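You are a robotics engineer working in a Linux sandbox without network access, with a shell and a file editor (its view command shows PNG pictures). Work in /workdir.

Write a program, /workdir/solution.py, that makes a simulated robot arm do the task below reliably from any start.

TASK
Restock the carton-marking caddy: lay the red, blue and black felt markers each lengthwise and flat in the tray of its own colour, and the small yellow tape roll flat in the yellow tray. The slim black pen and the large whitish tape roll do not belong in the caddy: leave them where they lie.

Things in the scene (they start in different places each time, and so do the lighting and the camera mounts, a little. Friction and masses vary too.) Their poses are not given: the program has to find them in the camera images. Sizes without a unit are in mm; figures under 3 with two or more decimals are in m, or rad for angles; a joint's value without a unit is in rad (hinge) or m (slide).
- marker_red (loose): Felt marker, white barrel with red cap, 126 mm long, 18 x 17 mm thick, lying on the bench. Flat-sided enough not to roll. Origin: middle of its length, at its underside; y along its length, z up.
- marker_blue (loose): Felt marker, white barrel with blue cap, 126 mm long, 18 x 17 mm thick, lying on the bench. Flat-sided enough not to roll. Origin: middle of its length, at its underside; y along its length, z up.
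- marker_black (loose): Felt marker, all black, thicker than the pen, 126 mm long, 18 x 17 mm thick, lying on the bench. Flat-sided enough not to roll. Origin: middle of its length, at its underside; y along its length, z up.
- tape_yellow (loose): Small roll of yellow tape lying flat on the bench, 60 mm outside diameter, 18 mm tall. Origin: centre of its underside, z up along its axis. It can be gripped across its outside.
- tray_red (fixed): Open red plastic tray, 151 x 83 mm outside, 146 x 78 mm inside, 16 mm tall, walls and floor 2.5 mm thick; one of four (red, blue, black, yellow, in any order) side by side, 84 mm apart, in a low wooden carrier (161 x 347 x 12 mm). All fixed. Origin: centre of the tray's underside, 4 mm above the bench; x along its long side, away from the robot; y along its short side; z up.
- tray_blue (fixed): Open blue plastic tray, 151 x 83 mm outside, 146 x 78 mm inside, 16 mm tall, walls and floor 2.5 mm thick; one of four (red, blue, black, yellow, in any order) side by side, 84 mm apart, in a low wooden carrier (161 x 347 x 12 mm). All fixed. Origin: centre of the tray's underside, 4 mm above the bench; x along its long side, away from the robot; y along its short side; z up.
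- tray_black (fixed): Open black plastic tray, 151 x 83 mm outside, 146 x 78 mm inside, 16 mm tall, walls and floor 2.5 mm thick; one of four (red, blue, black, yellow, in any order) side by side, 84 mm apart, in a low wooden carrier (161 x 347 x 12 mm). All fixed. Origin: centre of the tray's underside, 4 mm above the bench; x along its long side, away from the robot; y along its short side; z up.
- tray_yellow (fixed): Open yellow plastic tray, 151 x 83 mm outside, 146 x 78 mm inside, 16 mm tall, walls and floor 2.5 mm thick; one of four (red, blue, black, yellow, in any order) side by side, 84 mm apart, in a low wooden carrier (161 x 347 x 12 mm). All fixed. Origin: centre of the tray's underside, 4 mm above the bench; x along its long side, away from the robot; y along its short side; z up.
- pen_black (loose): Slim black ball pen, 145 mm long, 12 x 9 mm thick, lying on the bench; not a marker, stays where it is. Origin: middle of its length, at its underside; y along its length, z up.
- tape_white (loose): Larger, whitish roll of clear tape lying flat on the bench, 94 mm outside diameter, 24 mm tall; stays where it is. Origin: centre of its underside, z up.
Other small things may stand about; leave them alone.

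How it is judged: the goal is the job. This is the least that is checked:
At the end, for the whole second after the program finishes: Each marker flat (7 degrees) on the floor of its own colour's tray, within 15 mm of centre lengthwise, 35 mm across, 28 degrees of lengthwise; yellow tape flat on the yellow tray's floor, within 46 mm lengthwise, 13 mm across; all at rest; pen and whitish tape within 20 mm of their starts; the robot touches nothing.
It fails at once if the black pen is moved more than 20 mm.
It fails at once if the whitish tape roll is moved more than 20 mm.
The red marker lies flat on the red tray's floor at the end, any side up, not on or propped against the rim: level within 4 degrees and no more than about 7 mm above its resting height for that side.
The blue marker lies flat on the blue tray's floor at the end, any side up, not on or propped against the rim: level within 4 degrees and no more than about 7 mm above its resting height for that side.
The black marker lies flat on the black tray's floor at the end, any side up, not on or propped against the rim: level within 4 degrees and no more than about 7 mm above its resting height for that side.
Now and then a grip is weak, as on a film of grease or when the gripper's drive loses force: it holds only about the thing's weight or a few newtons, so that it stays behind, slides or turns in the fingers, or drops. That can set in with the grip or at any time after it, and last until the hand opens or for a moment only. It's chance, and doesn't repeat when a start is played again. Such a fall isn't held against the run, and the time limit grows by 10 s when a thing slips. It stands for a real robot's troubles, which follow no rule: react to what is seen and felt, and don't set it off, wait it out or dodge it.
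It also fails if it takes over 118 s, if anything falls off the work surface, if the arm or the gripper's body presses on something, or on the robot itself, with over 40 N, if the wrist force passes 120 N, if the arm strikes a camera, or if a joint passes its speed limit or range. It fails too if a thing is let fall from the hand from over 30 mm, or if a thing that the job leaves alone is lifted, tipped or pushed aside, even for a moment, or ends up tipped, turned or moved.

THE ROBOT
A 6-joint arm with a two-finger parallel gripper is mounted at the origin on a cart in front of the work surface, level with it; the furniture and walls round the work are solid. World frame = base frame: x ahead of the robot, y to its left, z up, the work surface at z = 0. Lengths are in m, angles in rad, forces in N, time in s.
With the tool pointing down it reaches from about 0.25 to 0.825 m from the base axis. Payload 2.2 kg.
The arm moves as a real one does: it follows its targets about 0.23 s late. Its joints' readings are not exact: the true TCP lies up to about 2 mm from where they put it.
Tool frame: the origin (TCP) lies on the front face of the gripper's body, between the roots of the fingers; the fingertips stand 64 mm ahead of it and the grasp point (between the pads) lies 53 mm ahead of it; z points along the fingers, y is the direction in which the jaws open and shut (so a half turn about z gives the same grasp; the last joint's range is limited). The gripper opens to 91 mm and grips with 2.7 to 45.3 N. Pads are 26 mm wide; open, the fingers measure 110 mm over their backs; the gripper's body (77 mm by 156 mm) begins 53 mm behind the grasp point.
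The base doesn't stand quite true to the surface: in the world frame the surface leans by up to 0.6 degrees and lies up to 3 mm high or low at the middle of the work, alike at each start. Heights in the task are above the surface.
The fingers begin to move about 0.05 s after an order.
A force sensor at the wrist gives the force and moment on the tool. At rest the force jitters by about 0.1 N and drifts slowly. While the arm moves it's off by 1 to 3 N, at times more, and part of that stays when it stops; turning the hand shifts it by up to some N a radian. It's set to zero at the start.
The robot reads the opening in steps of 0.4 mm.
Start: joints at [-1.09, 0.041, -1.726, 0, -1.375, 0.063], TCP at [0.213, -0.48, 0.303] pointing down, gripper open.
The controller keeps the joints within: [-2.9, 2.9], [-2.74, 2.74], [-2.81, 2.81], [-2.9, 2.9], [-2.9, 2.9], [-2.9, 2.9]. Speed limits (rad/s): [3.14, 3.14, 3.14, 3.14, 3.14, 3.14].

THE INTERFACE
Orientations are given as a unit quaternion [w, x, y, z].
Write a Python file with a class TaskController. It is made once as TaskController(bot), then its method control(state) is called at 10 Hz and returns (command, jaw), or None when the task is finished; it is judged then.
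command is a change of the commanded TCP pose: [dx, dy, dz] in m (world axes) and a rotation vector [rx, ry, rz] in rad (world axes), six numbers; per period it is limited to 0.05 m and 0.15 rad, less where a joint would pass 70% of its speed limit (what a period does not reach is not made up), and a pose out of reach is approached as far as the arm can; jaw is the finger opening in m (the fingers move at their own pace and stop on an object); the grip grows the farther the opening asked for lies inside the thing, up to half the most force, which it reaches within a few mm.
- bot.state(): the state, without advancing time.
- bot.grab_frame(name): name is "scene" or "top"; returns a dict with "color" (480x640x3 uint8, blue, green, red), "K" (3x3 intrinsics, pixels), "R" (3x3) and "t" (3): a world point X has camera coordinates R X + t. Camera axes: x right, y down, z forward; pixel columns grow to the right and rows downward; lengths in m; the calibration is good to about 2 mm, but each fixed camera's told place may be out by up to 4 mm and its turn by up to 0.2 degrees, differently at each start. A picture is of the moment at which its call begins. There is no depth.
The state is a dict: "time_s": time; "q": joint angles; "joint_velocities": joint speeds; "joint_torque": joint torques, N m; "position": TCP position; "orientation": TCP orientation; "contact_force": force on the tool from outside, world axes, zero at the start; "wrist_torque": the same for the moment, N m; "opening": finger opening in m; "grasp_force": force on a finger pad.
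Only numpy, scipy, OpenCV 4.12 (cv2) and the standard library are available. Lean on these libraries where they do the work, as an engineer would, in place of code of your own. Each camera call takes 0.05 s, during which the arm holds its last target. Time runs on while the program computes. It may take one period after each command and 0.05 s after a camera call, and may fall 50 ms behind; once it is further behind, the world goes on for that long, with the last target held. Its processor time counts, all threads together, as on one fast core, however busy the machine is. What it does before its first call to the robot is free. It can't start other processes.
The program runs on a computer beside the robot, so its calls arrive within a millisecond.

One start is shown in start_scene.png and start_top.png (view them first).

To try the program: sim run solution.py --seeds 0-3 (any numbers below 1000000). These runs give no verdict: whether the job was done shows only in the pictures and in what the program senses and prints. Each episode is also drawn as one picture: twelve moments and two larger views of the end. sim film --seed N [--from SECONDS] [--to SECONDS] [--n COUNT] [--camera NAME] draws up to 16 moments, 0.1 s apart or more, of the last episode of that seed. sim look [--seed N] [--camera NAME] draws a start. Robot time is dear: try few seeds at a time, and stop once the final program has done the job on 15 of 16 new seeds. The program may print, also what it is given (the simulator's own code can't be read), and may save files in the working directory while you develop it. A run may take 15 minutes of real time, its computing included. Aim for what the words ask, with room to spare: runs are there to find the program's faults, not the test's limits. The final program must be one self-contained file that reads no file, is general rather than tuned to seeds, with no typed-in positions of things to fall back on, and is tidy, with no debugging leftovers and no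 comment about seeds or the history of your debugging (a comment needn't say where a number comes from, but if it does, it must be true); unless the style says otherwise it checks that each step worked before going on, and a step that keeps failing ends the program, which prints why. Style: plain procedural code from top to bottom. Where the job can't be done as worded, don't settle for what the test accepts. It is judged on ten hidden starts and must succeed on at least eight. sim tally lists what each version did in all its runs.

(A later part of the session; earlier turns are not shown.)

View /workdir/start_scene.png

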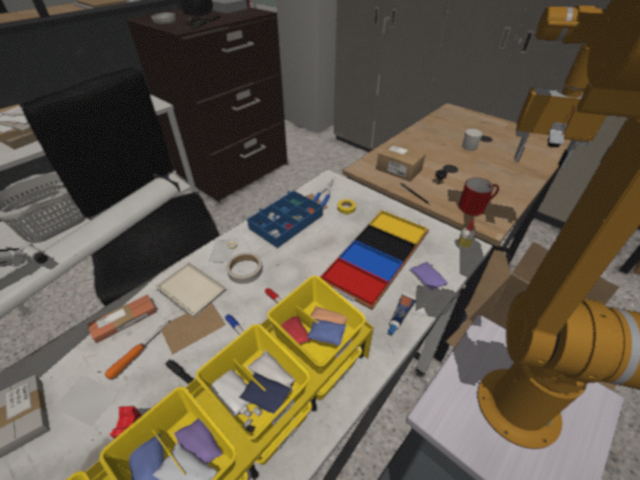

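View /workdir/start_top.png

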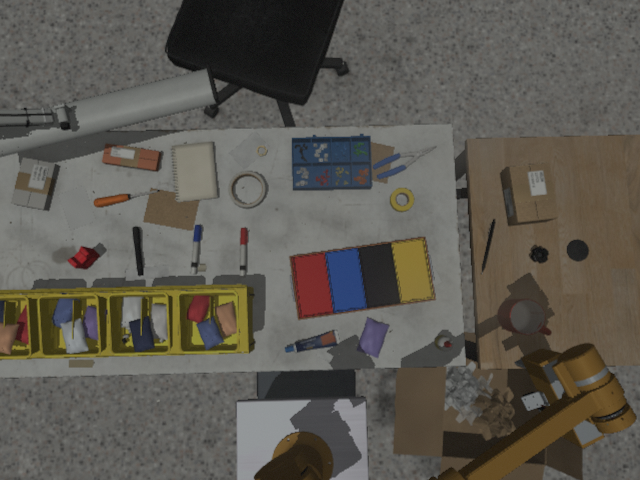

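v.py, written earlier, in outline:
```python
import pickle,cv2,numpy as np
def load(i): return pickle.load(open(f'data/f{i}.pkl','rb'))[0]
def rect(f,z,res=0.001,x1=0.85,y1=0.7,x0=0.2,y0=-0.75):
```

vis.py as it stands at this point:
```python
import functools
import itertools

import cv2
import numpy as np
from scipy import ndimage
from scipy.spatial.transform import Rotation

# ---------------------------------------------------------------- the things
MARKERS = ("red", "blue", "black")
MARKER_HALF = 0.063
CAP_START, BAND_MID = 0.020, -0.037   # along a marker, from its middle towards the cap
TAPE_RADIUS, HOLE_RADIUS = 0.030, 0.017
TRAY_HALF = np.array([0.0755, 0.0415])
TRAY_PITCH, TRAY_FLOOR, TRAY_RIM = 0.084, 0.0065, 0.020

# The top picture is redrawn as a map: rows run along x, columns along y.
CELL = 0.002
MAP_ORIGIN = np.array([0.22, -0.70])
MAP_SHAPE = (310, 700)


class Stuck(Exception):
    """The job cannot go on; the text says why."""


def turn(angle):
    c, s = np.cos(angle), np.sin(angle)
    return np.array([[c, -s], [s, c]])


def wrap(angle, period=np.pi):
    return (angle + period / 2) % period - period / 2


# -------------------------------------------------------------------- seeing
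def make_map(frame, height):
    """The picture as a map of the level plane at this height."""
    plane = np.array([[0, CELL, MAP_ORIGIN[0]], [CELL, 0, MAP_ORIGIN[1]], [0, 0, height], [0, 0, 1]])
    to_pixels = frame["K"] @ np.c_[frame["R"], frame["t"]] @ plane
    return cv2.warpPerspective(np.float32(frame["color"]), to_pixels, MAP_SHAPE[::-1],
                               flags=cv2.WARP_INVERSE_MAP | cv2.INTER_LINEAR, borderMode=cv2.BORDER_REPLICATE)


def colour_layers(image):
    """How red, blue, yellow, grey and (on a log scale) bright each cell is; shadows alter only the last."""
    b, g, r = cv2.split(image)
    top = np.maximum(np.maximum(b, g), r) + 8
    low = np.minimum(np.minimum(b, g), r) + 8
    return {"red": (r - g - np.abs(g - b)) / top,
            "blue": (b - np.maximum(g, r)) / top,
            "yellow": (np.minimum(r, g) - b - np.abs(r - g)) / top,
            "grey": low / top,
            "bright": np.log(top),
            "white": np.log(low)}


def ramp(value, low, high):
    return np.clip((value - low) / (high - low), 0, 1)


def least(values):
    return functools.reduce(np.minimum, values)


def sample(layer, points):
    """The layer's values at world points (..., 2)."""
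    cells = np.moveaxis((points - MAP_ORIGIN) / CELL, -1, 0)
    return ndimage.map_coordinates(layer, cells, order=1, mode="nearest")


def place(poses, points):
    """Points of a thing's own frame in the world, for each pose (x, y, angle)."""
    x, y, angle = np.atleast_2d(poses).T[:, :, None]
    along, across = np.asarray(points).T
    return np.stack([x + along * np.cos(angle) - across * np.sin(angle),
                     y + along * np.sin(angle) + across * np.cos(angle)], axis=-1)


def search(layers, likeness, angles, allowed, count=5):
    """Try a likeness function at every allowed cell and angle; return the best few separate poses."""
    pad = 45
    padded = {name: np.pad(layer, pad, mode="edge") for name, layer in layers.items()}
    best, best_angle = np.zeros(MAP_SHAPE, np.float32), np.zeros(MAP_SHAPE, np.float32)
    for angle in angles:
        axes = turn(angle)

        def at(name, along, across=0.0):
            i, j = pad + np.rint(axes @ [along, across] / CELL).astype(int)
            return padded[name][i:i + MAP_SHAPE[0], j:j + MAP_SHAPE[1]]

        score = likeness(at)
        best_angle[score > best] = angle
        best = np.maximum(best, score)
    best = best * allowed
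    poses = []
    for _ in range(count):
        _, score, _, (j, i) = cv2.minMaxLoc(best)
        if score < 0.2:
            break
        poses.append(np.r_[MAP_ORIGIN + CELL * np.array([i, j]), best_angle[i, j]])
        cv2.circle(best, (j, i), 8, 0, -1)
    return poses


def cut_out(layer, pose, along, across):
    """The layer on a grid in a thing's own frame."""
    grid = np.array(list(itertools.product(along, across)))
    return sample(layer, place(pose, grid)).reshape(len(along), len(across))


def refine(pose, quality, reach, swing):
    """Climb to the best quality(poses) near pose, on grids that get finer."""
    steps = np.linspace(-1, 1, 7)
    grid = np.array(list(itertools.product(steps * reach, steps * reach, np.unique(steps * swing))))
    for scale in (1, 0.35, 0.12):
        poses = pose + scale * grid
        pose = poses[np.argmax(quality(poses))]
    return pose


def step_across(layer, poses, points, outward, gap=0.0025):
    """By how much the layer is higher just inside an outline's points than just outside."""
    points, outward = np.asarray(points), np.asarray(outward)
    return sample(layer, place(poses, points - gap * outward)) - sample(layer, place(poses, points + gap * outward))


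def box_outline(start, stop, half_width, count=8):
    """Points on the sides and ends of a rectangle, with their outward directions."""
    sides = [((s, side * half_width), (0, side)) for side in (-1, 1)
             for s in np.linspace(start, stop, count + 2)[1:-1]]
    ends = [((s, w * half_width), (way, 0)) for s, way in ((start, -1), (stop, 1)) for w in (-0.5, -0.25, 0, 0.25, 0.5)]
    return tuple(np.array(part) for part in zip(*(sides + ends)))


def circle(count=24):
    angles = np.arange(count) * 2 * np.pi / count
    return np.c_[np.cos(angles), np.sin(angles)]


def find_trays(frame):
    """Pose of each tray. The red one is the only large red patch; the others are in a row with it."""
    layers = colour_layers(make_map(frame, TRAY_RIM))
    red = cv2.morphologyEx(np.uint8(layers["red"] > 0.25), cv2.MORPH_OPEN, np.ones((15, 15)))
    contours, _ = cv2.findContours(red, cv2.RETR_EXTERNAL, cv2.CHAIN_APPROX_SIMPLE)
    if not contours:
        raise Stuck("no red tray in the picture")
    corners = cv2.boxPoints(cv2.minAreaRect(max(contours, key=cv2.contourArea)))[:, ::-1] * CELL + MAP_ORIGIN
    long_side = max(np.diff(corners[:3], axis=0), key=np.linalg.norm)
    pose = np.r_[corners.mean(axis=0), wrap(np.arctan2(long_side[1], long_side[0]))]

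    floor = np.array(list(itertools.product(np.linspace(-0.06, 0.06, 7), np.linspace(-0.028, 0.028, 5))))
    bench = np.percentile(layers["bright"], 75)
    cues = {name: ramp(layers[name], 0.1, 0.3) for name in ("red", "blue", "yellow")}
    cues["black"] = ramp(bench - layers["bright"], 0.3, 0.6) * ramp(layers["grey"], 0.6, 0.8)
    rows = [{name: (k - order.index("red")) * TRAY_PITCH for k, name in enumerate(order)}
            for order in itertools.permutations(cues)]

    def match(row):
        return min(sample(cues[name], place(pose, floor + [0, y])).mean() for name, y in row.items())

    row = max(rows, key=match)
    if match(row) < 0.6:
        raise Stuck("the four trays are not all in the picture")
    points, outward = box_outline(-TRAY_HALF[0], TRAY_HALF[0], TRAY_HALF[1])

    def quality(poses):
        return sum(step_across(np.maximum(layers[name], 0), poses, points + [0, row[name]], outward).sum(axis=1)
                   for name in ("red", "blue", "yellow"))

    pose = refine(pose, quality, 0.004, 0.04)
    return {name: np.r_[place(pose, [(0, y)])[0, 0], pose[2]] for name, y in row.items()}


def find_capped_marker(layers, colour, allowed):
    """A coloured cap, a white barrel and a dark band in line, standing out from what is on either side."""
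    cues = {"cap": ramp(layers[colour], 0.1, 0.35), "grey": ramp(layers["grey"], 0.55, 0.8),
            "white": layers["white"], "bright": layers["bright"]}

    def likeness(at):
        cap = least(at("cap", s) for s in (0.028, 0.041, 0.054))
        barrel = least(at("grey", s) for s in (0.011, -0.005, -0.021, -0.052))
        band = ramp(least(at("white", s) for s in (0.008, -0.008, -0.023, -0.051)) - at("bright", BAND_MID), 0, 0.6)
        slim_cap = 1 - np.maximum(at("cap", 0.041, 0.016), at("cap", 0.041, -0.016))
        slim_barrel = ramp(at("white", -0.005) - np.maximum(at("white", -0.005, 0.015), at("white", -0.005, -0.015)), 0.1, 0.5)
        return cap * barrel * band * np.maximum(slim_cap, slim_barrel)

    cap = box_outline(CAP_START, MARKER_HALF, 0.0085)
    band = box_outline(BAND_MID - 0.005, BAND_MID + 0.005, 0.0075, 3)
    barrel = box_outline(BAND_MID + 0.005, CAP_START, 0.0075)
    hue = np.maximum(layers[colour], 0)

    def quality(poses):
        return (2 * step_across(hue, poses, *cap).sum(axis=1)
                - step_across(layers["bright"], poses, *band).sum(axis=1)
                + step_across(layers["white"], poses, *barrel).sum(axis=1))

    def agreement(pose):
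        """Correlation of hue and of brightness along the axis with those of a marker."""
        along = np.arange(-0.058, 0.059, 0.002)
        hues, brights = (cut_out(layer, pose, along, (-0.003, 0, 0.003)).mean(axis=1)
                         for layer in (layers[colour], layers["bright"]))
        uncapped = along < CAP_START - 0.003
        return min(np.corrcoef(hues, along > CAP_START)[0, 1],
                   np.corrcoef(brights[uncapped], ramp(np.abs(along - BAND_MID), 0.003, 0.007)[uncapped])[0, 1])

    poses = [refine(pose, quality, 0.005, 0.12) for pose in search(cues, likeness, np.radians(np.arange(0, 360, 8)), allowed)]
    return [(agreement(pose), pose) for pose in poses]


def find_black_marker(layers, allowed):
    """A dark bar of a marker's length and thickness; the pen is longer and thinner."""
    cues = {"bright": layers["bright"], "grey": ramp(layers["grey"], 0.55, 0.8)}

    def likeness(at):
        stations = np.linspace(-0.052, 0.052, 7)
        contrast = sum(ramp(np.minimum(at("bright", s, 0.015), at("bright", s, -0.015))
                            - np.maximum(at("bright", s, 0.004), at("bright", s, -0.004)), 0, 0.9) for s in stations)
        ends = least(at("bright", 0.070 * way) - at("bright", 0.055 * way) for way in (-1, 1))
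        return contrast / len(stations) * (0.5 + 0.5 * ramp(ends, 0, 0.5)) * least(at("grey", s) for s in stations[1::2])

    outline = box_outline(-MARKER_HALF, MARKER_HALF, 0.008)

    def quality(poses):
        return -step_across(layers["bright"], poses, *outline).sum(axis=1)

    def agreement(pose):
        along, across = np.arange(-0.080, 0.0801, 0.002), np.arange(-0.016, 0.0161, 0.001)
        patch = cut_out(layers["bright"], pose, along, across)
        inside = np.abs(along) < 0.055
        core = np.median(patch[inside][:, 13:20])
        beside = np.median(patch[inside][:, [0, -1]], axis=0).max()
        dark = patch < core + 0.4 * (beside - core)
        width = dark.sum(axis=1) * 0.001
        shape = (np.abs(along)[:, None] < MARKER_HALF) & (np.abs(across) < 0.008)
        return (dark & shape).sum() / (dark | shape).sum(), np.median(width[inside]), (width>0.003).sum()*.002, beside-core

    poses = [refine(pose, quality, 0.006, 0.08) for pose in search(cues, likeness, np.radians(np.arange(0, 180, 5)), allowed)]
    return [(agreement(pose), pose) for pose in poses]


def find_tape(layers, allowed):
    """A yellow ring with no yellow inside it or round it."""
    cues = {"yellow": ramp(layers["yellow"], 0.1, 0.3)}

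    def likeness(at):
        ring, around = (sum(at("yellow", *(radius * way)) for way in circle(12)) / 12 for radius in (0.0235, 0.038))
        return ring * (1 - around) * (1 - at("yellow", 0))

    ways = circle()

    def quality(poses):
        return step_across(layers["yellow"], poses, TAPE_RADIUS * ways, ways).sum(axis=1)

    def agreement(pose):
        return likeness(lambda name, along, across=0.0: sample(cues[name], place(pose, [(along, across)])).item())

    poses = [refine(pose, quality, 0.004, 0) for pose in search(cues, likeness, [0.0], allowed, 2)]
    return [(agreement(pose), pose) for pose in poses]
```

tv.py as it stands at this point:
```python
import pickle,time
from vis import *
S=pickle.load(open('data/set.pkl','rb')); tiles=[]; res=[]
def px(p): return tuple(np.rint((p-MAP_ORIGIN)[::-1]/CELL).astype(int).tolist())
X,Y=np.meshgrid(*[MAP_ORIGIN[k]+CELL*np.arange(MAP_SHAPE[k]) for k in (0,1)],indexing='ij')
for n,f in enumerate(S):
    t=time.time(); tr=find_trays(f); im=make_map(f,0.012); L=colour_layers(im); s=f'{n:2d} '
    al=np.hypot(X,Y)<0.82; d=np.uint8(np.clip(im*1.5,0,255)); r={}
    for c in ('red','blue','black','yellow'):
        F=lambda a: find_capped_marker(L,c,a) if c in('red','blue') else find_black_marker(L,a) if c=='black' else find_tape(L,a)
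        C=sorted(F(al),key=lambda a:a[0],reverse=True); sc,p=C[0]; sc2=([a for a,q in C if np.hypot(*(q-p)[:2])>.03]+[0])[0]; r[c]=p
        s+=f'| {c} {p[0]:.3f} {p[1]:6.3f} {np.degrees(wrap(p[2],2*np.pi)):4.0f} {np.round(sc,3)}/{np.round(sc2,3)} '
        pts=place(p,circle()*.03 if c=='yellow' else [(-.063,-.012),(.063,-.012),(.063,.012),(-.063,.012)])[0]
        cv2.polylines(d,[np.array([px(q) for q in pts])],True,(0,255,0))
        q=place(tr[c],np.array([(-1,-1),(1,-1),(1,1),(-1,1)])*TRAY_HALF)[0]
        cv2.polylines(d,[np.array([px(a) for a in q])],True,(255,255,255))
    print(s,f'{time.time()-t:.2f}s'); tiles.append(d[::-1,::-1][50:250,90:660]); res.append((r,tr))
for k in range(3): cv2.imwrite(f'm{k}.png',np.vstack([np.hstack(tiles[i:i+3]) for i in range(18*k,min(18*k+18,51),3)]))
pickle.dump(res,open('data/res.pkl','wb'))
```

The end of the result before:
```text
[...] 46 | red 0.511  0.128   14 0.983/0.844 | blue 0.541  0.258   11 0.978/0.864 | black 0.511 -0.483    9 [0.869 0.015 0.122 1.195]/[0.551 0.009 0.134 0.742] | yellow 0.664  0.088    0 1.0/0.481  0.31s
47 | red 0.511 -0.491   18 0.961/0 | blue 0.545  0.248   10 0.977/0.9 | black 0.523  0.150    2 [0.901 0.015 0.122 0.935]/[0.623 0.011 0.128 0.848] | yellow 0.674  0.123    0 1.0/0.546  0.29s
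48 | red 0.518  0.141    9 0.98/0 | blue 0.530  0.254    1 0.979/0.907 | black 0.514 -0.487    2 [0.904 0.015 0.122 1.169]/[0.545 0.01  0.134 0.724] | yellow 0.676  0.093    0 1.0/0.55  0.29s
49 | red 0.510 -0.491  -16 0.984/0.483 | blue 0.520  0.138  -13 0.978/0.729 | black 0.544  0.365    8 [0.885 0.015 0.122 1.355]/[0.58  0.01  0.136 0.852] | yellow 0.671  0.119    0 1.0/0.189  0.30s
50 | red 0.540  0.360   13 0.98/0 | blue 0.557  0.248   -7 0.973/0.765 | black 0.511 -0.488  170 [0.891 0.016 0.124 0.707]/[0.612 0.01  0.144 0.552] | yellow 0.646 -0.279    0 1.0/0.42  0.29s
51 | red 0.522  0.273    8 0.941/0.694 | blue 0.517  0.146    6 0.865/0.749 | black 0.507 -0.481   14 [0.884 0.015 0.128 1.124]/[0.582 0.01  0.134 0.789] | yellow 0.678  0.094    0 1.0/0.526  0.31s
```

```bash
cd /workdir; cat > v4.py <<'E'
from v import *
fr=load(0)
a=cv2.resize(fr['top'][0]['color'][40:200,0:260],None,fx=4,fy=4,interpolation=cv2.INTER_CUBIC)
b=cv2.resize(fr['scene'][0]['color'][160:320,0:260],None,fx=4,fy=4,interpolation=cv2.INTER_CUBIC)
cv2.imwrite('a.png',np.vstack([a,b]))
E
python3 v4.py
```

View /workdir/a.png

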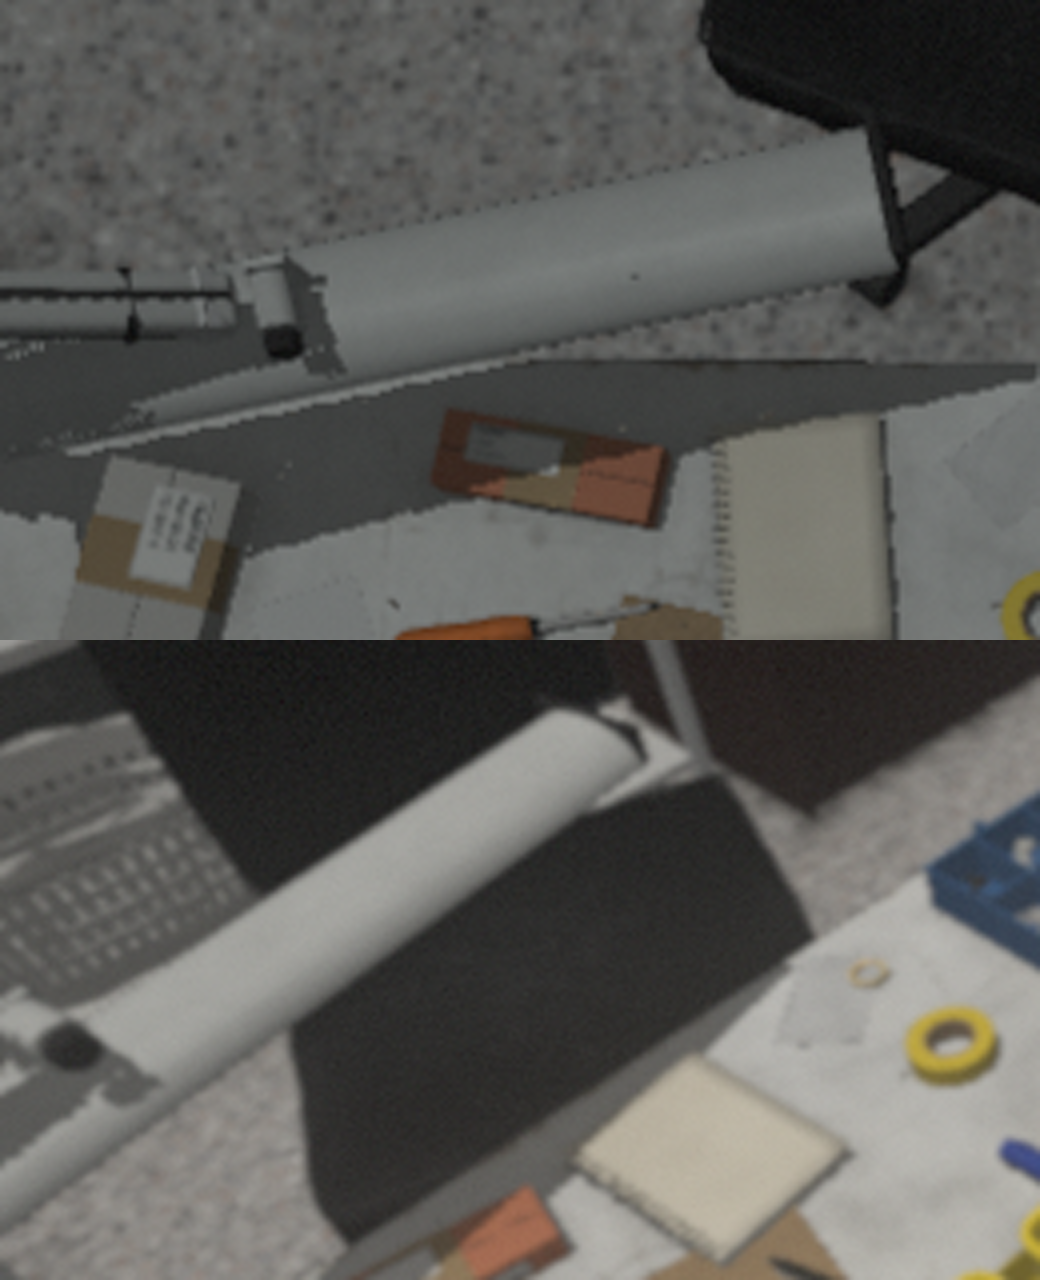

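```bash
cd /workdir; cat >> v4.py <<'E'
def tri(pt,ps):
    pt=np.array(pt)/4+[0,40]; ps=(np.array(ps)-[0,640])/4+[0,160]
    P=[f['K']@np.c_[f['R'],f['t']] for f in (fr['top'][0],fr['scene'][0])]
    X=cv2.triangulatePoints(P[0],P[1],pt.reshape(2,1),ps.reshape(2,1)); return np.round((X[:3]/X[3]).ravel(),3)
print(tri((283,342),(72,1048)),tri((900,262),(645,765)))
E
python3 v4.py
```

```text
[0.771 0.479 0.249] [0.833 0.167 0.201]
```

```bash
cd /workdir; cat > solution.py <<'E'
"""Restock the caddy: each marker into the tray of its colour, the small tape roll into the yellow one.

The job is a loop: look from the parking pose with the top camera, move one thing that is not yet in
its tray, park, look again. The steps that move the arm are generators yielding one command a period.
"""
import functools
import itertools
from types import SimpleNamespace

import cv2
import numpy as np
from scipy import ndimage
from scipy.spatial.transform import Rotation

# The things, each called by the colour of its tray.
THINGS = {"red": "red marker", "blue": "blue marker", "black": "black marker", "yellow": "yellow tape"}
MARKER_HALF = 0.063
CAP_START, BAND_MID = 0.020, -0.037   # along a marker, from its middle towards the cap
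TAPE_RADIUS = 0.030
TRAY_HALF = np.array([0.0755, 0.0415])
TRAY_PITCH, TRAY_FLOOR, TRAY_RIM = 0.084, 0.0065, 0.020

# The top picture is redrawn as a map: rows run along x, columns along y.
CELL = 0.002
MAP_ORIGIN = np.array([0.22, -0.70])
MAP_SHAPE = (310, 700)
MAP_POINTS = MAP_ORIGIN + CELL * np.moveaxis(np.indices(MAP_SHAPE), 0, -1)

# The robot. Its positions in this program are those of the point between the fingertips.
PERIOD = 0.1
FINGER_LENGTH = 0.064
BODY_HALF = np.array([0.0385, 0.078])
REACH = 0.80
TRAVEL_HEIGHT = 0.23     # empty hand: above everything on the bench
CARRY_HEIGHT = 0.060     # loaded hand: low, so that a dropped thing does not bounce away
GRIP_HEIGHT = 0.004      # fingertips above what the thing lies on
MAX_TRIES = 4
TIME_LIMIT = 118.0


class Stuck(Exception):
    """The job cannot go on; the text says why."""


# ------------------------------------------------------------------ geometry
def turn(angle):
    c, s = np.cos(angle), np.sin(angle)
    return np.array([[c, -s], [s, c]])


def wrap(angle):
    """The direction of a line, between -90 and 90 degrees."""
    return (angle + np.pi / 2) % np.pi - np.pi / 2


def to_world(poses, points):
    """Points of a thing's own frame in the world, for each pose (x, y, angle)."""
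    x, y, angle = np.atleast_2d(poses).T[:, :, None]
    along, across = np.asarray(points).T
    return np.stack([x + along * np.cos(angle) - across * np.sin(angle),
                     y + along * np.sin(angle) + across * np.cos(angle)], axis=-1)


def to_local(pose, points):
    return (points - pose[:2]) @ turn(pose[2])


def grid(*axes):
    return np.array(list(itertools.product(*axes)))


def circle(count=24):
    angles = np.arange(count) * 2 * np.pi / count
    return np.c_[np.cos(angles), np.sin(angles)]


def box_outline(start, stop, half_width, count=8):
    """Points on the sides and ends of a rectangle, and their outward directions."""
    sides = [((s, side * half_width), (0, side)) for side in (-1, 1)
             for s in np.linspace(start, stop, count + 2)[1:-1]]
    ends = [((s, w * half_width), (way, 0)) for s, way in ((start, -1), (stop, 1)) for w in np.linspace(-0.5, 0.5, 5)]
    return tuple(np.array(part) for part in zip(*(sides + ends)))


# -------------------------------------------------------------------- seeing
def take_picture(bot):
    """A top picture, averaged over a few frames against noise."""
    frames = [bot.grab_frame("top") for _ in range(4)]
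    return dict(frames[0], color=np.mean([frame["color"] for frame in frames], axis=0, dtype=np.float32))


def make_map(picture, height):
    """The picture as a map of the level plane at this height."""
    plane = np.array([[0, CELL, MAP_ORIGIN[0]], [CELL, 0, MAP_ORIGIN[1]], [0, 0, height], [0, 0, 1]])
    to_pixels = picture["K"] @ np.c_[picture["R"], picture["t"]] @ plane
    return cv2.warpPerspective(np.float32(picture["color"]), to_pixels, MAP_SHAPE[::-1],
                               flags=cv2.WARP_INVERSE_MAP | cv2.INTER_LINEAR, borderMode=cv2.BORDER_REPLICATE)


def colour_layers(image):
    """How red, blue, yellow and grey each cell is, in or out of shadow, and how bright and white (log scale)."""
    b, g, r = cv2.split(image)
    top = np.maximum(np.maximum(b, g), r) + 8
    low = np.minimum(np.minimum(b, g), r) + 8
    return {"red": (r - g - np.abs(g - b)) / top,
            "blue": (b - np.maximum(g, r)) / top,
            "yellow": (np.minimum(r, g) - b - np.abs(r - g)) / top,
            "grey": low / top,
            "bright": np.log(top),
            "white": np.log(low)}


def ramp(value, low, high):
    return np.clip((value - low) / (high - low), 0, 1)


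def least(values):
    return functools.reduce(np.minimum, values)


def sample(layer, points):
    """The layer's values at world points."""
    cells = np.moveaxis((points - MAP_ORIGIN) / CELL, -1, 0)
    return ndimage.map_coordinates(layer, cells, order=1, mode="nearest")


def cut_out(layer, pose, along, across):
    """The layer on a grid in a thing's own frame."""
    return sample(layer, to_world(pose, grid(along, across))).reshape(len(along), len(across))


def step_across(layer, poses, points, outward):
    """For each pose, by how much the layer is higher just inside an outline than just outside, summed."""
    inside, outside = (sample(layer, to_world(poses, points + gap * outward)) for gap in (-0.0025, 0.0025))
    return (inside - outside).sum(axis=1)


def refine(pose, quality, reach, swing):
    """Climb to the best quality(poses) near the pose, on grids that get finer."""
    steps = np.linspace(-1, 1, 7)
    offsets = grid(steps * reach, steps * reach, np.unique(steps * swing))
    for scale in (1, 0.35, 0.12):
        poses = pose + scale * offsets
        pose = poses[np.argmax(quality(poses))]
    return pose


def locate(cues, likeness, angles, allowed, quality, agreement):
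    """Best (score, pose) of a thing.

    likeness(at) reads the cue layers in the thing's frame and is tried at every allowed cell and angle.
    The best few places are fitted by quality(poses) and then checked in detail by agreement(pose).
    """
    pad = 45
    padded = {name: np.pad(layer, pad, mode="edge") for name, layer in cues.items()}

    def everywhere(axes, name, along, across=0.0):
        i, j = pad + np.rint(axes @ [along, across] / CELL).astype(int)
        return padded[name][i:i + MAP_SHAPE[0], j:j + MAP_SHAPE[1]]

    def here(pose, name, along, across=0.0):
        return sample(cues[name], to_world(pose, [(along, across)])).item()

    best, best_angle = np.zeros(MAP_SHAPE, np.float32), np.zeros(MAP_SHAPE)
    for angle in angles:
        score = likeness(functools.partial(everywhere, turn(angle)))
        best_angle[score > best] = angle
        best = np.maximum(best, score)
    best *= allowed
    found = [(0.0, None)]
    for _ in range(6):
        _, score, _, (j, i) = cv2.minMaxLoc(best)
        if score < 0.2:
            break
        cv2.circle(best, (j, i), 8, 0, -1)
        pose = refine(np.r_[MAP_POINTS[i, j], best_angle[i, j]], quality, 0.005, 0.1 if len(angles) > 1 else 0)
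        found.append((likeness(functools.partial(here, pose)) * agreement(pose), pose))
    return max(found, key=lambda entry: entry[0])


def find_trays(picture):
    """Pose of each tray. The red one is the largest red patch; the others are in a row with it."""
    layers = colour_layers(make_map(picture, TRAY_RIM))
    red = cv2.morphologyEx(np.uint8(layers["red"] > 0.25), cv2.MORPH_OPEN, np.ones((15, 15)))
    contours, _ = cv2.findContours(red, cv2.RETR_EXTERNAL, cv2.CHAIN_APPROX_SIMPLE)
    if not contours:
        raise Stuck("there is no red tray in the picture")
    corners = cv2.boxPoints(cv2.minAreaRect(max(contours, key=cv2.contourArea)))[:, ::-1] * CELL + MAP_ORIGIN
    long_side = max(np.diff(corners[:3], axis=0), key=np.linalg.norm)
    pose = np.r_[corners.mean(axis=0), wrap(np.arctan2(long_side[1], long_side[0]))]

    floor = grid(np.linspace(-0.06, 0.06, 7), np.linspace(-0.028, 0.028, 5))
    bench = np.percentile(layers["bright"], 75)
    cues = {name: ramp(layers[name], 0.1, 0.3) for name in ("red", "blue", "yellow")}
    cues["black"] = ramp(bench - layers["bright"], 0.3, 0.6) * ramp(layers["grey"], 0.6, 0.8)
    rows = [{name: (k - order.index("red")) * TRAY_PITCH for k, name in enumerate(order)}
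            for order in itertools.permutations(cues)]

    def match(row):
        return min(sample(cues[name], to_world(pose, floor + [0, y])).mean() for name, y in row.items())

    row = max(rows, key=match)
    if match(row) < 0.5:
        raise Stuck("the four trays are not all in the picture")
    points, outward = box_outline(-TRAY_HALF[0], TRAY_HALF[0], TRAY_HALF[1])
    hues = {name: np.maximum(layers[name], 0) for name in ("red", "blue", "yellow")}

    def quality(poses):
        return sum(step_across(hue, poses, points + [0, row[name]], outward) for name, hue in hues.items())

    pose = refine(pose, quality, 0.004, 0.04)
    return {name: np.r_[to_world(pose, [(0, y)])[0, 0], pose[2]] for name, y in row.items()}


def find_capped_marker(layers, colour, allowed):
    """A coloured cap, a white barrel and a dark band in line, standing out from what is on either side."""
    cues = dict(layers, cap=ramp(layers[colour], 0.1, 0.35), grey=ramp(layers["grey"], 0.55, 0.8))
    hue = np.maximum(layers[colour], 0)
    cap = box_outline(CAP_START, MARKER_HALF, 0.0085)
    band = box_outline(BAND_MID - 0.005, BAND_MID + 0.005, 0.0075, 3)
    barrel = box_outline(BAND_MID + 0.005, CAP_START, 0.0075)

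    def likeness(at):
        coloured = least(at("cap", s) for s in (0.028, 0.041, 0.054))
        grey = least(at("grey", s) for s in (0.011, -0.005, -0.021, -0.052))
        banded = ramp(least(at("white", s) for s in (0.008, -0.008, -0.023, -0.051)) - at("bright", BAND_MID), 0, 0.5)
        slim_cap = 1 - np.maximum(at("cap", 0.041, 0.016), at("cap", 0.041, -0.016))
        beside = np.maximum(at("white", -0.005, 0.015), at("white", -0.005, -0.015))
        return coloured * grey * banded * np.maximum(slim_cap, ramp(at("white", -0.005) - beside, 0.1, 0.5))

    def quality(poses):
        return (2 * step_across(hue, poses, *cap) - step_across(layers["bright"], poses, *band)
                + step_across(layers["white"], poses, *barrel))

    def agreement(pose):
        along = np.arange(-0.058, 0.059, 0.002)
        hues, brights = (cut_out(layer, pose, along, (-0.003, 0, 0.003)).mean(axis=1)
                         for layer in (layers[colour], layers["bright"]))
        bare = along < CAP_START - 0.003
        return ramp(min(np.corrcoef(hues, along > CAP_START)[0, 1],
                        np.corrcoef(brights[bare], ramp(np.abs(along[bare] - BAND_MID), 0.003, 0.007))[0, 1]), 0.4, 0.9)

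    return locate(cues, likeness, np.radians(np.arange(0, 360, 8)), allowed, quality, agreement)


def find_black_marker(layers, allowed):
    """A dark bar of a marker's length and thickness; the pen is longer and thinner."""
    cues = {"bright": layers["bright"], "grey": ramp(layers["grey"], 0.55, 0.8)}
    stations = np.linspace(-0.052, 0.052, 7)
    outline = box_outline(-MARKER_HALF, MARKER_HALF, 0.008)

    def likeness(at):
        contrast = sum(ramp(np.minimum(at("bright", s, 0.015), at("bright", s, -0.015))
                            - np.maximum(at("bright", s, 0.004), at("bright", s, -0.004)), 0, 0.5) for s in stations)
        ends = least(at("bright", 0.070 * way) - at("bright", 0.055 * way) for way in (-1, 1))
        return contrast / len(stations) * (0.5 + 0.5 * ramp(ends, 0, 0.4)) * least(at("grey", s) for s in stations[1::2])

    def quality(poses):
        return -step_across(layers["bright"], poses, *outline)

    def agreement(pose):
        along, across = np.linspace(-0.080, 0.080, 81), np.linspace(-0.016, 0.016, 33)
        patch = cut_out(layers["bright"], pose, along, across)
        shape = (np.abs(along)[:, None] < MARKER_HALF) & (np.abs(across) < 0.008)
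        core = np.median(patch[np.abs(along) < 0.055][:, np.abs(across) < 0.0035])
        beside = np.median(patch[:, [0, -1]], axis=0).max()
        dark = patch < core + 0.4 * (beside - core)
        return ramp((dark & shape).sum() / (dark | shape).sum(), 0.5, 0.8)

    return locate(cues, likeness, np.radians(np.arange(0, 180, 5)), allowed, quality, agreement)


def find_tape(layers, allowed):
    """A yellow ring with no yellow inside it or round it."""
    def likeness(at):
        ring, around = (sum(at("yellow", *(radius * way)) for way in circle(12)) / 12 for radius in (0.0235, 0.038))
        return ring * (1 - around) * (1 - at("yellow", 0))

    def quality(poses):
        return step_across(layers["yellow"], poses, TAPE_RADIUS * circle(), circle())

    return locate({"yellow": ramp(layers["yellow"], 0.1, 0.3)}, likeness, [0.0], allowed, quality, lambda pose: 1)


def find_thing(picture, name, allowed, height=0.013):
    layers = colour_layers(make_map(picture, height))
    if name == "yellow":
        return find_tape(layers, allowed)
    if name == "black":
        return find_black_marker(layers, allowed)
    return find_capped_marker(layers, name, allowed)


def in_tray(tray, points, margin=0.0):
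    return (np.abs(to_local(tray, points)) < TRAY_HALF + margin).all(axis=-1)


def rack_distance(picture, trays):
    """Map of the distance from the tall rack of yellow bins, the largest yellow patch outside the caddy."""
    yellow = (colour_layers(make_map(picture, 0))["yellow"] > 0.15) & ~in_tray(trays["yellow"], MAP_POINTS, 0.01)
    yellow = cv2.morphologyEx(np.uint8(yellow), cv2.MORPH_OPEN, np.ones((3, 3)))
    contours, _ = cv2.findContours(yellow, cv2.RETR_EXTERNAL, cv2.CHAIN_APPROX_SIMPLE)
    free = np.ones(MAP_SHAPE, np.uint8)
    for hull in map(cv2.convexHull, contours):
        if cv2.contourArea(hull) * CELL ** 2 > 0.01:
            cv2.fillConvexPoly(free, hull, 0)
    return CELL * cv2.distanceTransform(free, cv2.DIST_L2, cv2.DIST_MASK_PRECISE)


def clutter_map(picture):
    """From 0 to 1: how much each cell differs from the bare surface round it."""
    image = make_map(picture, 0.01)
    surface = cv2.medianBlur(np.uint8(image), 101)
    return ramp(np.abs(np.log((image + 8) / (np.float32(surface) + 8))).max(axis=2), 0.15, 0.5)


# ------------------------------------------------------------------ planning
def plan_grasp(picture, name, pose, tray, rack):
    """Hand pose (x, y, yaw) and opening that keep the fingers and the gripper's body clearest of other things."""
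    clutter = clutter_map(picture)
    local = to_local(pose, MAP_POINTS)
    if name == "yellow":
        clutter[np.linalg.norm(local, axis=-1) < TAPE_RADIUS + 0.004] = 0
        opening = 0.084
        # With the yaw it will have in the tray, an error of the camera is the same at both ends and cancels.
        turns = np.radians(np.arange(-90, 90, 7.5))
        hands = np.array([(*pose[:2], wrap(tray[2] + np.pi / 2 + angle)) for angle in turns])
        cost = 0.15 * np.abs(np.sin(turns))
    else:
        clutter[(np.abs(local) < (MARKER_HALF + 0.005, 0.014)).all(axis=-1)] = 0
        opening = 0.048
        shifts = np.arange(-0.016, 0.0161, 0.004)
        if name != "black":
            shifts = shifts[shifts < CAP_START - 0.015]
        hands = np.c_[to_world(pose, np.c_[shifts, 0 * shifts])[0], np.full(len(shifts), wrap(pose[2]))]
        cost = 40 * shifts ** 2
    fingers = grid(np.linspace(-0.017, 0.017, 7), np.outer((-1, 1), opening / 2 + np.linspace(0, 0.016, 5)).ravel())
    body = to_world(hands, grid(np.linspace(-1, 1, 15), np.linspace(-1, 1, 29)) * (BODY_HALF + 0.008))
    clearance = sample(rack, body).min(axis=1)
    cost += (sample(clutter, to_world(hands, fingers)).mean(axis=1) + sample(clutter, body).mean(axis=1)
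             + ramp(0.02 - clearance, 0, 0.02))
    best = np.argmin(cost)
    if clearance[best] <= 0:
        raise Stuck(f"the {THINGS[name]} lies too close to the bins to be gripped")
    return hands[best], opening


def plan_release(name, pose, hand, tray):
    """The hand pose that puts the thing in the middle of its tray; the jaws open along the tray for the tape."""
    wanted = tray[2] + (np.pi / 2 if name == "yellow" else 0)
    yaw = hand[2] + wrap(wanted - hand[2])
    return np.r_[tray[:2] - turn(yaw) @ to_local(hand, pose[:2]), yaw]


def plan_route(start, goal, rack):
    """Corners of a low route: straight if that clears the rack, else along a lane farther out."""
    needed = np.linalg.norm(BODY_HALF) + 0.015
    ends = sample(rack, np.array([start, goal]))
    routes = [[start, goal]] + [[start, (max(x, start[0]), start[1]), (x, goal[1]), goal]
                                for x in np.arange(min(start[0], goal[0]), 0.7, 0.01)]
    for route in routes:
        points = np.vstack([np.linspace(a, b, 40) for a, b in zip(route, route[1:])])
        from_ends = np.linalg.norm(points[:, None] - np.array([start, goal]), axis=2)
        if (sample(rack, points) >= np.minimum(needed, (ends + 0.8 * from_ends).min(axis=1) - 0.002)).all():
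            return np.array(route[1:])
    raise Stuck("there is no clear way past the bins")


# -------------------------------------------------------------------- moving
def pointing_down(yaw):
    return Rotation.from_euler("xz", [np.pi, yaw])


def read_hand(bot):
    """Fingertip position and hand rotation."""
    state = bot.state()
    rotation = Rotation.from_quat(state["orientation"], scalar_first=True)
    return state["position"] + rotation.apply([0, 0, FINGER_LENGTH]), rotation


def command(arm, tip, yaw):
    """Order a new hand pose for one period."""
    rotation = pointing_down(yaw)
    tcp = tip + np.array([0, 0, FINGER_LENGTH])
    change = np.r_[tcp - arm.tcp, (rotation * arm.rotation.inv()).as_rotvec()]
    arm.tip, arm.yaw, arm.tcp, arm.rotation = np.array(tip), yaw, tcp, rotation
    yield change, arm.jaw


def wait(arm, seconds):
    for _ in range(round(seconds / PERIOD)):
        yield from command(arm, arm.tip, arm.yaw)


def path(arm, corners, speed):
    """Poses (x, y, z, yaw), one a period, through the corners; corners are rounded and the ends eased."""
    poses = np.vstack([np.r_[arm.tip, arm.yaw], corners])
    legs = np.diff(poses, axis=0)
    times = np.r_[0, np.cumsum(np.maximum(np.linalg.norm(legs[:, :3], axis=1) / speed, np.abs(legs[:, 3]) / 1.1) + 1e-6)]
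    ticks = np.arange(-2, np.ceil(times[-1] / PERIOD) + 3) * PERIOD
    return np.column_stack([np.convolve(np.interp(ticks, times, column), np.ones(3) / 3, "valid") for column in poses.T])[1:]


def move(arm, corners, speed, holding=False):
    """Go through the corners. Returns False, stopping there, if the thing being held has left the fingers."""
    for pose in path(arm, corners, speed):
        yield from command(arm, pose[:3], pose[3])
        if holding and not holds(arm):
            return False
    return True


def settle(arm):
    """Wait for the arm to catch up with its orders."""
    for _ in range(15):
        tip, _ = read_hand(arm.bot)
        if np.linalg.norm(tip - arm.tip) < 0.002 and np.abs(arm.bot.state()["joint_velocities"]).max() < 0.03:
            return
        yield from wait(arm, PERIOD)
    raise Stuck(f"the arm does not reach {np.round(arm.tip, 3)}")


def feel_down(arm, lowest):
    """Sink slowly until the hand meets something. Returns the height of the touch, or None if there was none."""
    resting = arm.bot.state()["contact_force"][2]
    while arm.tip[2] > lowest:
        yield from command(arm, arm.tip - [0, 0, 0.0015], arm.yaw)
        if arm.bot.state()["contact_force"][2] - resting > 3.0:
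            return read_hand(arm.bot)[0][2]
    return None


def set_jaw(arm, opening):
    """Order an opening and wait until the fingers have stopped."""
    arm.jaw = opening
    yield from wait(arm, 0.2)
    for _ in range(20):
        before = arm.bot.state()["opening"]
        yield from wait(arm, PERIOD)
        if abs(arm.bot.state()["opening"] - before) < 0.0005:
            return


def holds(arm):
    return abs(arm.bot.state()["opening"] - arm.width) < 0.006


def park(arm):
    """Straight up, then out of the camera's view."""
    above = np.r_[arm.tip[:2], TRAVEL_HEIGHT, arm.yaw]
    yield from move(arm, [above, arm.parking], 0.4)
    yield from wait(arm, 0.2)


# ------------------------------------------------------------------- the job
def pick(arm, name, hand, opening):
    """Grip the thing. Returns whether it is between the fingers."""
    arm.jaw, arm.width = opening, 2 * TAPE_RADIUS if name == "yellow" else 0.017
    x, y, yaw = hand
    yield from move(arm, [(x, y, TRAVEL_HEIGHT, yaw)], 0.45)
    yield from move(arm, [(x, y, 0.030, yaw)], 0.3)
    yield from settle(arm)
    touch = yield from feel_down(arm, -0.02)
    print(name, "touch", np.round(hand, 3), touch)
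    if touch is None:
        return False
    yield from command(arm, (x, y, touch + GRIP_HEIGHT), yaw)
    yield from wait(arm, 0.3)
    yield from set_jaw(arm, 0.0)
    return holds(arm)


def put(arm, goal, rack):
    """Carry the thing to its tray and lower it on to the floor. Returns whether it got there in the hand."""
    route = plan_route(arm.tip[:2], goal[:2], rack)
    lifted = (*arm.tip[:2], CARRY_HEIGHT, arm.yaw)
    yaws = [arm.yaw] * (len(route) > 1) + [goal[2]] * 2
    corners = [(*corner, CARRY_HEIGHT, yaw) for corner, yaw in zip(route, yaws)]
    if not ((yield from move(arm, [lifted], 0.12, True)) and (yield from move(arm, corners, 0.25, True))
            and (yield from move(arm, [(*goal[:2], 0.035, goal[2])], 0.12, True))):
        return False
    yield from settle(arm)
    touch = yield from feel_down(arm, -0.01)
    print("put", np.round(goal, 3), touch)
    if touch is not None:
        yield from command(arm, (*goal[:2], touch + 0.0005), goal[2])
        yield from wait(arm, 0.2)
    return holds(arm)


def job(bot):
    tip, rotation = read_hand(bot)
    yaw = rotation.as_euler("xyz")[2]
    arm = SimpleNamespace(bot=bot, tip=tip, yaw=yaw, tcp=bot.state()["position"], rotation=rotation,
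                          jaw=bot.state()["opening"], width=0.0, parking=np.r_[tip, yaw])
    picture = take_picture(bot)
    trays = find_trays(picture)
    rack = rack_distance(picture, trays)
    allowed = (rack > 0) & (np.linalg.norm(MAP_POINTS, axis=-1) < REACH)
    for name in THINGS:
        score, pose = find_thing(picture, name, allowed)
        hand, opening = plan_grasp(picture, name, pose, trays[name], rack)
        if (yield from pick(arm, name, hand, opening)):
            yield from put(arm, plan_release(name, pose, hand, trays[name]), rack)
        yield from set_jaw(arm, arm.width + 0.016)
        yield from park(arm)
        picture = take_picture(bot)


class TaskController:
    def __init__(self, bot):
        self.commands = job(bot)

    def control(self, state):
        try:
            return next(self.commands, None)
        except Stuck as reason:
            print(f"Stopped: {reason}.")
            return None
E
cat > devtail.py <<'E'

import pickle, os
_Base=TaskController; _tp=take_picture; _pics=[]
def take_picture(bot):
    p=_tp(bot); _pics.append((bot.state()["time_s"],p)); return p
class TaskController(_Base):
    def __init__(s,bot):
        super().__init__(bot); s.log=[]; s.bot=bot
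    def control(s,st):
        out=super().control(st); s.log.append((st,out))
        if out is None or st["time_s"]>116.5:
            i=0
            while os.path.exists(f"/workdir/data/r{i}.pkl"): i+=1
            pickle.dump((s.log,_pics,s.bot.grab_frame("scene")),open(f"/workdir/data/r{i}.pkl","wb")); print("log",i); return None
        return out
E
cat > tv.py <<'E'
import pickle,time
from solution import *
S=pickle.load(open('data/set.pkl','rb')); old=pickle.load(open('data/res.pkl','rb')); A=[]
for n,f in enumerate(S):
    t=time.time(); tr=find_trays(f); rack=rack_distance(f,tr); al=(rack>0)&(np.linalg.norm(MAP_POINTS,axis=-1)<REACH); s=f'{n:2d}'; a=[]
    for c in THINGS:
        sc,p=find_thing(f,c,al); sc2,p2=find_thing(f,c,al&(np.linalg.norm(MAP_POINTS-p[:2],axis=-1)>0.05)); a+=[sc,sc2]
        h,o=plan_grasp(f,c,p,tr[c],rack); g=plan_release(c,p,h,tr[c]); r=plan_route(h[:2],g[:2],rack)
        s+=f'| {c[:3]} {sc:.2f}/{sc2:.2f} y{p[1]:5.2f} dx{(h[0]-p[0])*1e3:3.0f} {np.degrees(h[2]):3.0f} {r[0][0] if len(r)>1 else 0:.2f} '+('!!' if np.hypot(*(p-old[n][0][c])[:2])>.003 else '')
    A.append(a); print(s)
print(np.min(A,0).round(2),np.max(A,0).round(2))
E
python3 tv.py
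```

```text
 0| red 1.00/0.00 y-0.48 dx-15  16 0.00 | blu 1.00/0.19 y 0.13 dx  0   5 0.54 | bla 1.00/0.00 y 0.39 dx-12   1 0.54 | yel 1.00/0.35 y 0.10 dx  0 -86 0.00 
 1| red 1.00/0.00 y 0.40 dx  0  -1 0.54 | blu 1.00/0.36 y-0.49 dx  4  -5 0.00 | bla 1.00/0.01 y 0.15 dx  4 -10 0.54 | yel 1.00/0.35 y-0.27 dx  0  69 0.00 
 2| red 1.00/0.47 y 0.15 dx  0   1 0.53 | blu 1.00/0.24 y 0.41 dx-16   1 0.54 | bla 0.72/0.05 y 0.25 dx  0   4 0.54 | yel 1.00/0.35 y-0.27 dx  0  87 0.00 
 3| red 1.00/0.00 y-0.48 dx -8  -1 0.00 | blu 1.00/0.22 y 0.16 dx -4  -0 0.53 | bla 1.00/0.00 y 0.25 dx-16  -9 0.54 | yel 1.00/0.35 y-0.28 dx  0 -89 0.00 
 4| red 1.00/0.48 y 0.38 dx-16  -1 0.55 | blu 1.00/0.39 y 0.15 dx  4 -11 0.54 | bla 1.00/0.07 y 0.24 dx-12   5 0.55 | yel 1.00/0.35 y 0.12 dx  0 -89 0.00 
 5| red 1.00/0.00 y 0.26 dx  0  12 0.54 | blu 1.00/0.00 y-0.49 dx  4  -7 0.00 | bla 1.00/0.04 y 0.38 dx-16   2 0.54 | yel 1.00/0.35 y-0.29 dx  0 -83 0.00 
 6| red 1.00/0.00 y 0.14 dx  4  13 0.54 | blu 1.00/0.44 y 0.24 dx-15 -17 0.54 | bla 1.00/0.00 y-0.48 dx  8  -7 0.00 | yel 1.00/0.35 y 0.10 dx  0  84 0.00 
 7| red 1.00/0.00 y 0.36 dx -4  -1 0.54 | blu 1.00/0.73 y 0.13 dx  0  -1 0.54 | bla 1.00/0.05 y 0.26 dx-16   7 0.54 | yel 1.00/0.35 y-0.27 dx  0  80 0.00 
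 8| red 1.00/0.03 y 0.26 dx -8  -4 0.54 | blu 1.00/0.48 y-0.48 dx-16   3 0.00 | bla 1.00/0.02 y 0.36 dx -4 -15 0.55 | yel 1.00/0.35 y 0.12 dx  0 -85 0.00 
 9| red 1.00/0.00 y-0.48 dx  4  -8 0.00 | blu 1.00/0.09 y 0.39 dx -8 -12 0.55 | bla 1.00/0.00 y 0.25 dx-16  -8 0.54 | yel 1.00/0.35 y-0.27 dx  0 -90 0.00 
10| red 1.00/0.00 y 0.37 dx  0 -10 0.54 | blu 1.00/0.34 y 0.13 dx  0  -1 0.53 | bla 1.00/0.18 y 0.27 dx-16  -2 0.54 | yel 1.00/0.35 y 0.10 dx  0  85 0.00 
11| red 1.00/0.02 y 0.40 dx-16   7 0.55 | blu 1.00/0.39 y-0.48 dx  0  -5 0.00 | bla 1.00/0.00 y 0.28 dx-16 -11 0.55 | yel 1.00/0.35 y-0.28 dx  0 -87 0.00 
12| red 1.00/0.66 y 0.25 dx-12  -6 0.54 | blu 0.93/0.25 y 0.15 dx  4 -16 0.54 | bla 1.00/0.10 y 0.40 dx-16   9 0.54 | yel 1.00/0.35 y 0.11 dx  0 -83 0.00 
13| red 1.00/0.00 y 0.27 dx -4   5 0.54 | blu 1.00/0.46 y-0.48 dx  4  -8 0.00 | bla 1.00/0.00 y 0.15 dx  8  -5 0.54 | yel 1.00/0.35 y 0.09 dx  0  87 0.00 
14| red 1.00/0.00 y 0.16 dx  4 -14 0.54 | blu 1.00/0.18 y 0.26 dx  4   0 0.54 | bla 1.00/0.76 y 0.39 dx  8 -15 0.54 | yel 1.00/0.34 y 0.09 dx  0 -88 0.00 
15| red 1.00/0.00 y 0.36 dx  0 -12 0.54 | blu 1.00/0.33 y 0.23 dx  0   4 0.54 | bla 1.00/0.00 y-0.49 dx-16   5 0.00 | yel 1.00/0.35 y-0.27 dx  0 -85 0.00 
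16| red 1.00/0.00 y 0.40 dx  0 -11 0.54 | blu 1.00/0.40 y-0.49 dx-16  14 0.00 | bla 1.00/0.00 y 0.13 dx  0   6 0.55 | yel 1.00/0.35 y-0.28 dx  0  89 0.00 
17| red 1.00/0.00 y 0.15 dx  0   7 0.54 | blu 1.00/0.29 y 0.37 dx  0  -6 0.54 | bla 0.92/0.03 y 0.25 dx -4   5 0.54 | yel 1.00/0.35 y 0.09 dx  0  89 0.00 
18| red 1.00/0.02 y 0.13 dx-16   6 0.54 | blu 1.00/0.38 y 0.36 dx  0  -4 0.55 | bla 1.00/0.18 y-0.48 dx-15  17 0.00 | yel 1.00/0.35 y-0.29 dx  0  81 0.00 
19| red 1.00/0.00 y 0.25 dx  0  12 0.54 | blu 1.00/0.28 y-0.48 dx  4 -13 0.00 | bla 1.00/0.03 y 0.13 dx  0  -6 0.54 | yel 1.00/0.35 y 0.10 dx  0 -90 0.00 
20| red 1.00/0.00 y 0.38 dx-16   3 0.54 | blu 1.00/0.60 y-0.49 dx-16  12 0.00 | bla 1.00/0.04 y 0.14 dx  0 -10 0.53 | yel 1.00/0.35 y 0.11 dx  0  87 0.00 
21| red 1.00/0.00 y 0.14 dx  4  -8 0.54 | blu 1.00/0.12 y-0.49 dx  4  -5 0.00 | bla 1.00/0.00 y 0.26 dx-16  -8 0.54 | yel 1.00/0.35 y 0.10 dx  0 -88 0.00 
22| red 1.00/0.13 y 0.36 dx-12  -1 0.57 | blu 1.00/0.20 y 0.25 dx  4  -9 0.57 | bla 1.00/0.22 y 0.12 dx  4  -8 0.55 | yel 1.00/0.35 y 0.12 dx  0  85 0.00 
23| red 1.00/0.00 y 0.25 dx  0  -9 0.53 | blu 1.00/0.34 y 0.40 dx  0  14 0.54 | bla 1.00/0.03 y 0.15 dx -4 -14 0.54 | yel 1.00/0.33 y 0.10 dx  0 -86 0.00 
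24| red 1.00/0.13 y 0.14 dx  0  -2 0.54 | blu 1.00/0.41 y-0.49 dx -8   7 0.00 | bla 1.00/0.05 y 0.26 dx -8   6 0.54 | yel 1.00/0.35 y-0.29 dx  0  85 0.00 
25| red 1.00/0.13 y 0.28 dx -4   5 0.54 | blu 1.00/0.14 y 0.15 dx  0 -12 0.54 | bla 1.00/0.04 y 0.36 dx -4  17 0.54 | yel 1.00/0.35 y 0.09 dx  0  90 0.00 
26| red 1.00/0.00 y-0.49 dx  0   1 0.00 | blu 1.00/0.18 y 0.15 dx  4  16 0.54 | bla 1.00/0.01 y 0.36 dx  0 -15 0.54 | yel 1.00/0.35 y 0.12 dx  0 -88 0.00 
27| red 1.00/0.00 y 0.23 dx-15 -19 0.54 | blu 0.77/0.26 y 0.39 dx  0 -10 0.54 | bla 1.00/0.01 y 0.13 dx  0  -6 0.54 | yel 1.00/0.35 y 0.09 dx  0  83 0.00 
28| red 1.00/0.00 y 0.36 dx -4  12 0.54 | blu 1.00/0.08 y 0.14 dx  0   6 0.54 | bla 1.00/0.00 y-0.49 dx-16   9 0.00 | yel 1.00/0.35 y 0.09 dx  0 -90 0.00 
29| red 1.00/0.00 y 0.36 dx  4 -17 0.55 | blu 1.00/0.31 y 0.15 dx  4  -4 0.54 | bla 1.00/0.16 y 0.24 dx  0 -12 0.55 | yel 1.00/0.35 y-0.27 dx  0  75 0.00 
30| red 1.00/0.00 y 0.24 dx-16   1 0.54 | blu 1.00/0.30 y-0.48 dx  4  -6 0.00 | bla 1.00/0.22 y 0.14 dx  0  12 0.54 | yel 1.00/0.35 y-0.29 dx  0 -89 0.00 
31| red 1.00/0.00 y-0.48 dx-16   7 0.00 | blu 1.00/0.93 y 0.15 dx  4 -13 0.54 | bla 1.00/0.01 y 0.41 dx  4 -17 0.54 | yel 1.00/0.35 y-0.29 dx  0 -86 0.00 
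32| red 1.00/0.00 y 0.40 dx  0   3 0.54 | blu 1.00/0.55 y 0.15 dx  0 -14 0.53 | bla 1.00/0.01 y-0.49 dx 15 -16 0.00 | yel 1.00/0.35 y 0.09 dx  0 -89 0.00 
33| red 1.00/0.22 y 0.14 dx  4   4 0.54 | blu 1.00/0.09 y 0.38 dx-12   4 0.54 | bla 1.00/0.04 y-0.48 dx-16  11 0.00 | yel 1.00/0.35 y-0.27 dx  0 -89 0.00 
34| red 1.00/0.00 y-0.49 dx  4  -7 0.00 | blu 0.93/0.05 y 0.24 dx-12  11 0.54 | bla 1.00/0.06 y 0.14 dx  0  -4 0.54 | yel 1.00/0.35 y 0.10 dx  0 -85 0.00 
35| red 1.00/0.03 y 0.27 dx-16  -1 0.54 | blu 1.00/0.39 y 0.13 dx -4  14 0.54 | bla 1.00/0.36 y-0.49 dx-16  10 0.00 | yel 1.00/0.35 y 0.11 dx  0  87 0.00 
36| red 1.00/0.85 y 0.26 dx-12 -12 0.54 | blu 1.00/0.43 y 0.15 dx  0 -12 0.54 | bla 1.00/0.01 y 0.37 dx-12  12 0.54 | yel 1.00/0.35 y 0.12 dx  0 -88 0.00 
37| red 1.00/0.00 y 0.15 dx  0  10 0.54 | blu 1.00/0.08 y-0.48 dx-16  13 0.00 | bla 1.00/0.24 y 0.27 dx -4  11 0.54 | yel 1.00/0.35 y-0.29 dx  0  85 0.00 
38| red 1.00/0.00 y 0.38 dx-12  13 0.54 | blu 1.00/0.12 y 0.24 dx-16  -5 0.54 | bla 1.00/0.03 y-0.49 dx-16  10 0.00 | yel 1.00/0.35 y-0.28 dx  0  77 0.00 
39| red 1.00/0.00 y-0.48 dx-16  10 0.00 | blu 1.00/0.13 y 0.26 dx -4  -8 0.54 | bla 1.00/0.00 y 0.40 dx -4  11 0.54 | yel 1.00/0.35 y 0.11 dx  0  87 0.00 
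40| red 1.00/0.05 y 0.37 dx-16   2 0.54 | blu 1.00/0.33 y 0.13 dx  4  14 0.54 | bla 0.45/0.32 y 0.25 dx  8  13 0.54 !!| yel 1.00/0.35 y 0.12 dx  0  85 0.00 
41| red 1.00/0.00 y 0.13 dx  0 -16 0.54 | blu 1.00/0.27 y 0.26 dx-16  -4 0.54 | bla 1.00/0.01 y 0.40 dx  0  -2 0.54 | yel 1.00/0.35 y 0.12 dx  0 -86 0.00 
42| red 1.00/0.00 y 0.38 dx -4 -12 0.55 | blu 1.00/0.23 y 0.26 dx  0 -11 0.54 | bla 1.00/0.00 y-0.48 dx  0  -2 0.00 | yel 1.00/0.35 y 0.12 dx  0 -86 0.00 
43| red 1.00/0.00 y-0.49 dx-16  13 0.00 | blu 1.00/0.43 y 0.15 dx  0 -14 0.55 | bla 1.00/0.00 y 0.40 dx  0 -18 0.55 | yel 1.00/0.35 y 0.10 dx  0  85 0.00 
44| red 1.00/0.00 y-0.49 dx  4   0 0.00 | blu 1.00/0.21 y 0.24 dx-12  14 0.54 | bla 1.00/0.01 y 0.14 dx-16  -1 0.53 | yel 1.00/0.35 y 0.11 dx  0 -85 0.00 
45| red 1.00/0.00 y 0.27 dx-16 -12 0.54 | blu 1.00/0.36 y-0.49 dx-16   9 0.00 | bla 1.00/0.21 y 0.13 dx  0   5 0.54 | yel 1.00/0.35 y 0.10 dx  0 -88 0.00 
46| red 1.00/0.00 y 0.13 dx  4  14 0.53 | blu 1.00/0.17 y 0.26 dx -4  11 0.54 | bla 1.00/0.00 y-0.48 dx-12  10 0.00 | yel 1.00/0.35 y 0.09 dx  0  87 0.00 
47| red 1.00/0.00 y-0.49 dx-11  18 0.00 | blu 0.96/0.15 y 0.25 dx -8  10 0.54 | bla 0.98/0.50 y 0.15 dx  4   2 0.54 !!| yel 1.00/0.35 y 0.12 dx  0  87 0.00 
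48| red 1.00/0.00 y 0.14 dx  0   8 0.54 | blu 1.00/0.47 y 0.25 dx  0   1 0.54 | bla 1.00/0.00 y-0.49 dx-12   2 0.00 | yel 1.00/0.35 y 0.09 dx  0 -85 0.00 
49| red 1.00/0.00 y-0.49 dx  4 -16 0.00 | blu 1.00/0.27 y 0.14 dx  0 -13 0.54 | bla 1.00/0.01 y 0.36 dx-16   8 0.54 | yel 1.00/0.35 y 0.12 dx  0 -90 0.00 
50| red 1.00/0.00 y 0.36 dx-16  13 0.54 | blu 0.91/0.07 y 0.25 dx-16  -8 0.54 | bla 1.00/0.30 y-0.49 dx 16 -10 0.00 | yel 1.00/0.35 y-0.28 dx  0 -85 0.00 
51| red 1.00/0.00 y 0.27 dx  4   8 0.54 | blu 0.91/0.08 y 0.15 dx  4   5 0.54 | bla 1.00/0.08 y-0.48 dx-16  14 0.00 | yel 1.00/0.35 y 0.09 dx  0 -84 0.00 
[1.   0.   0.77 0.   0.45 0.   1.   0.33] [1.   0.85 1.   0.93 1.   0.76 1.   0.35]
```

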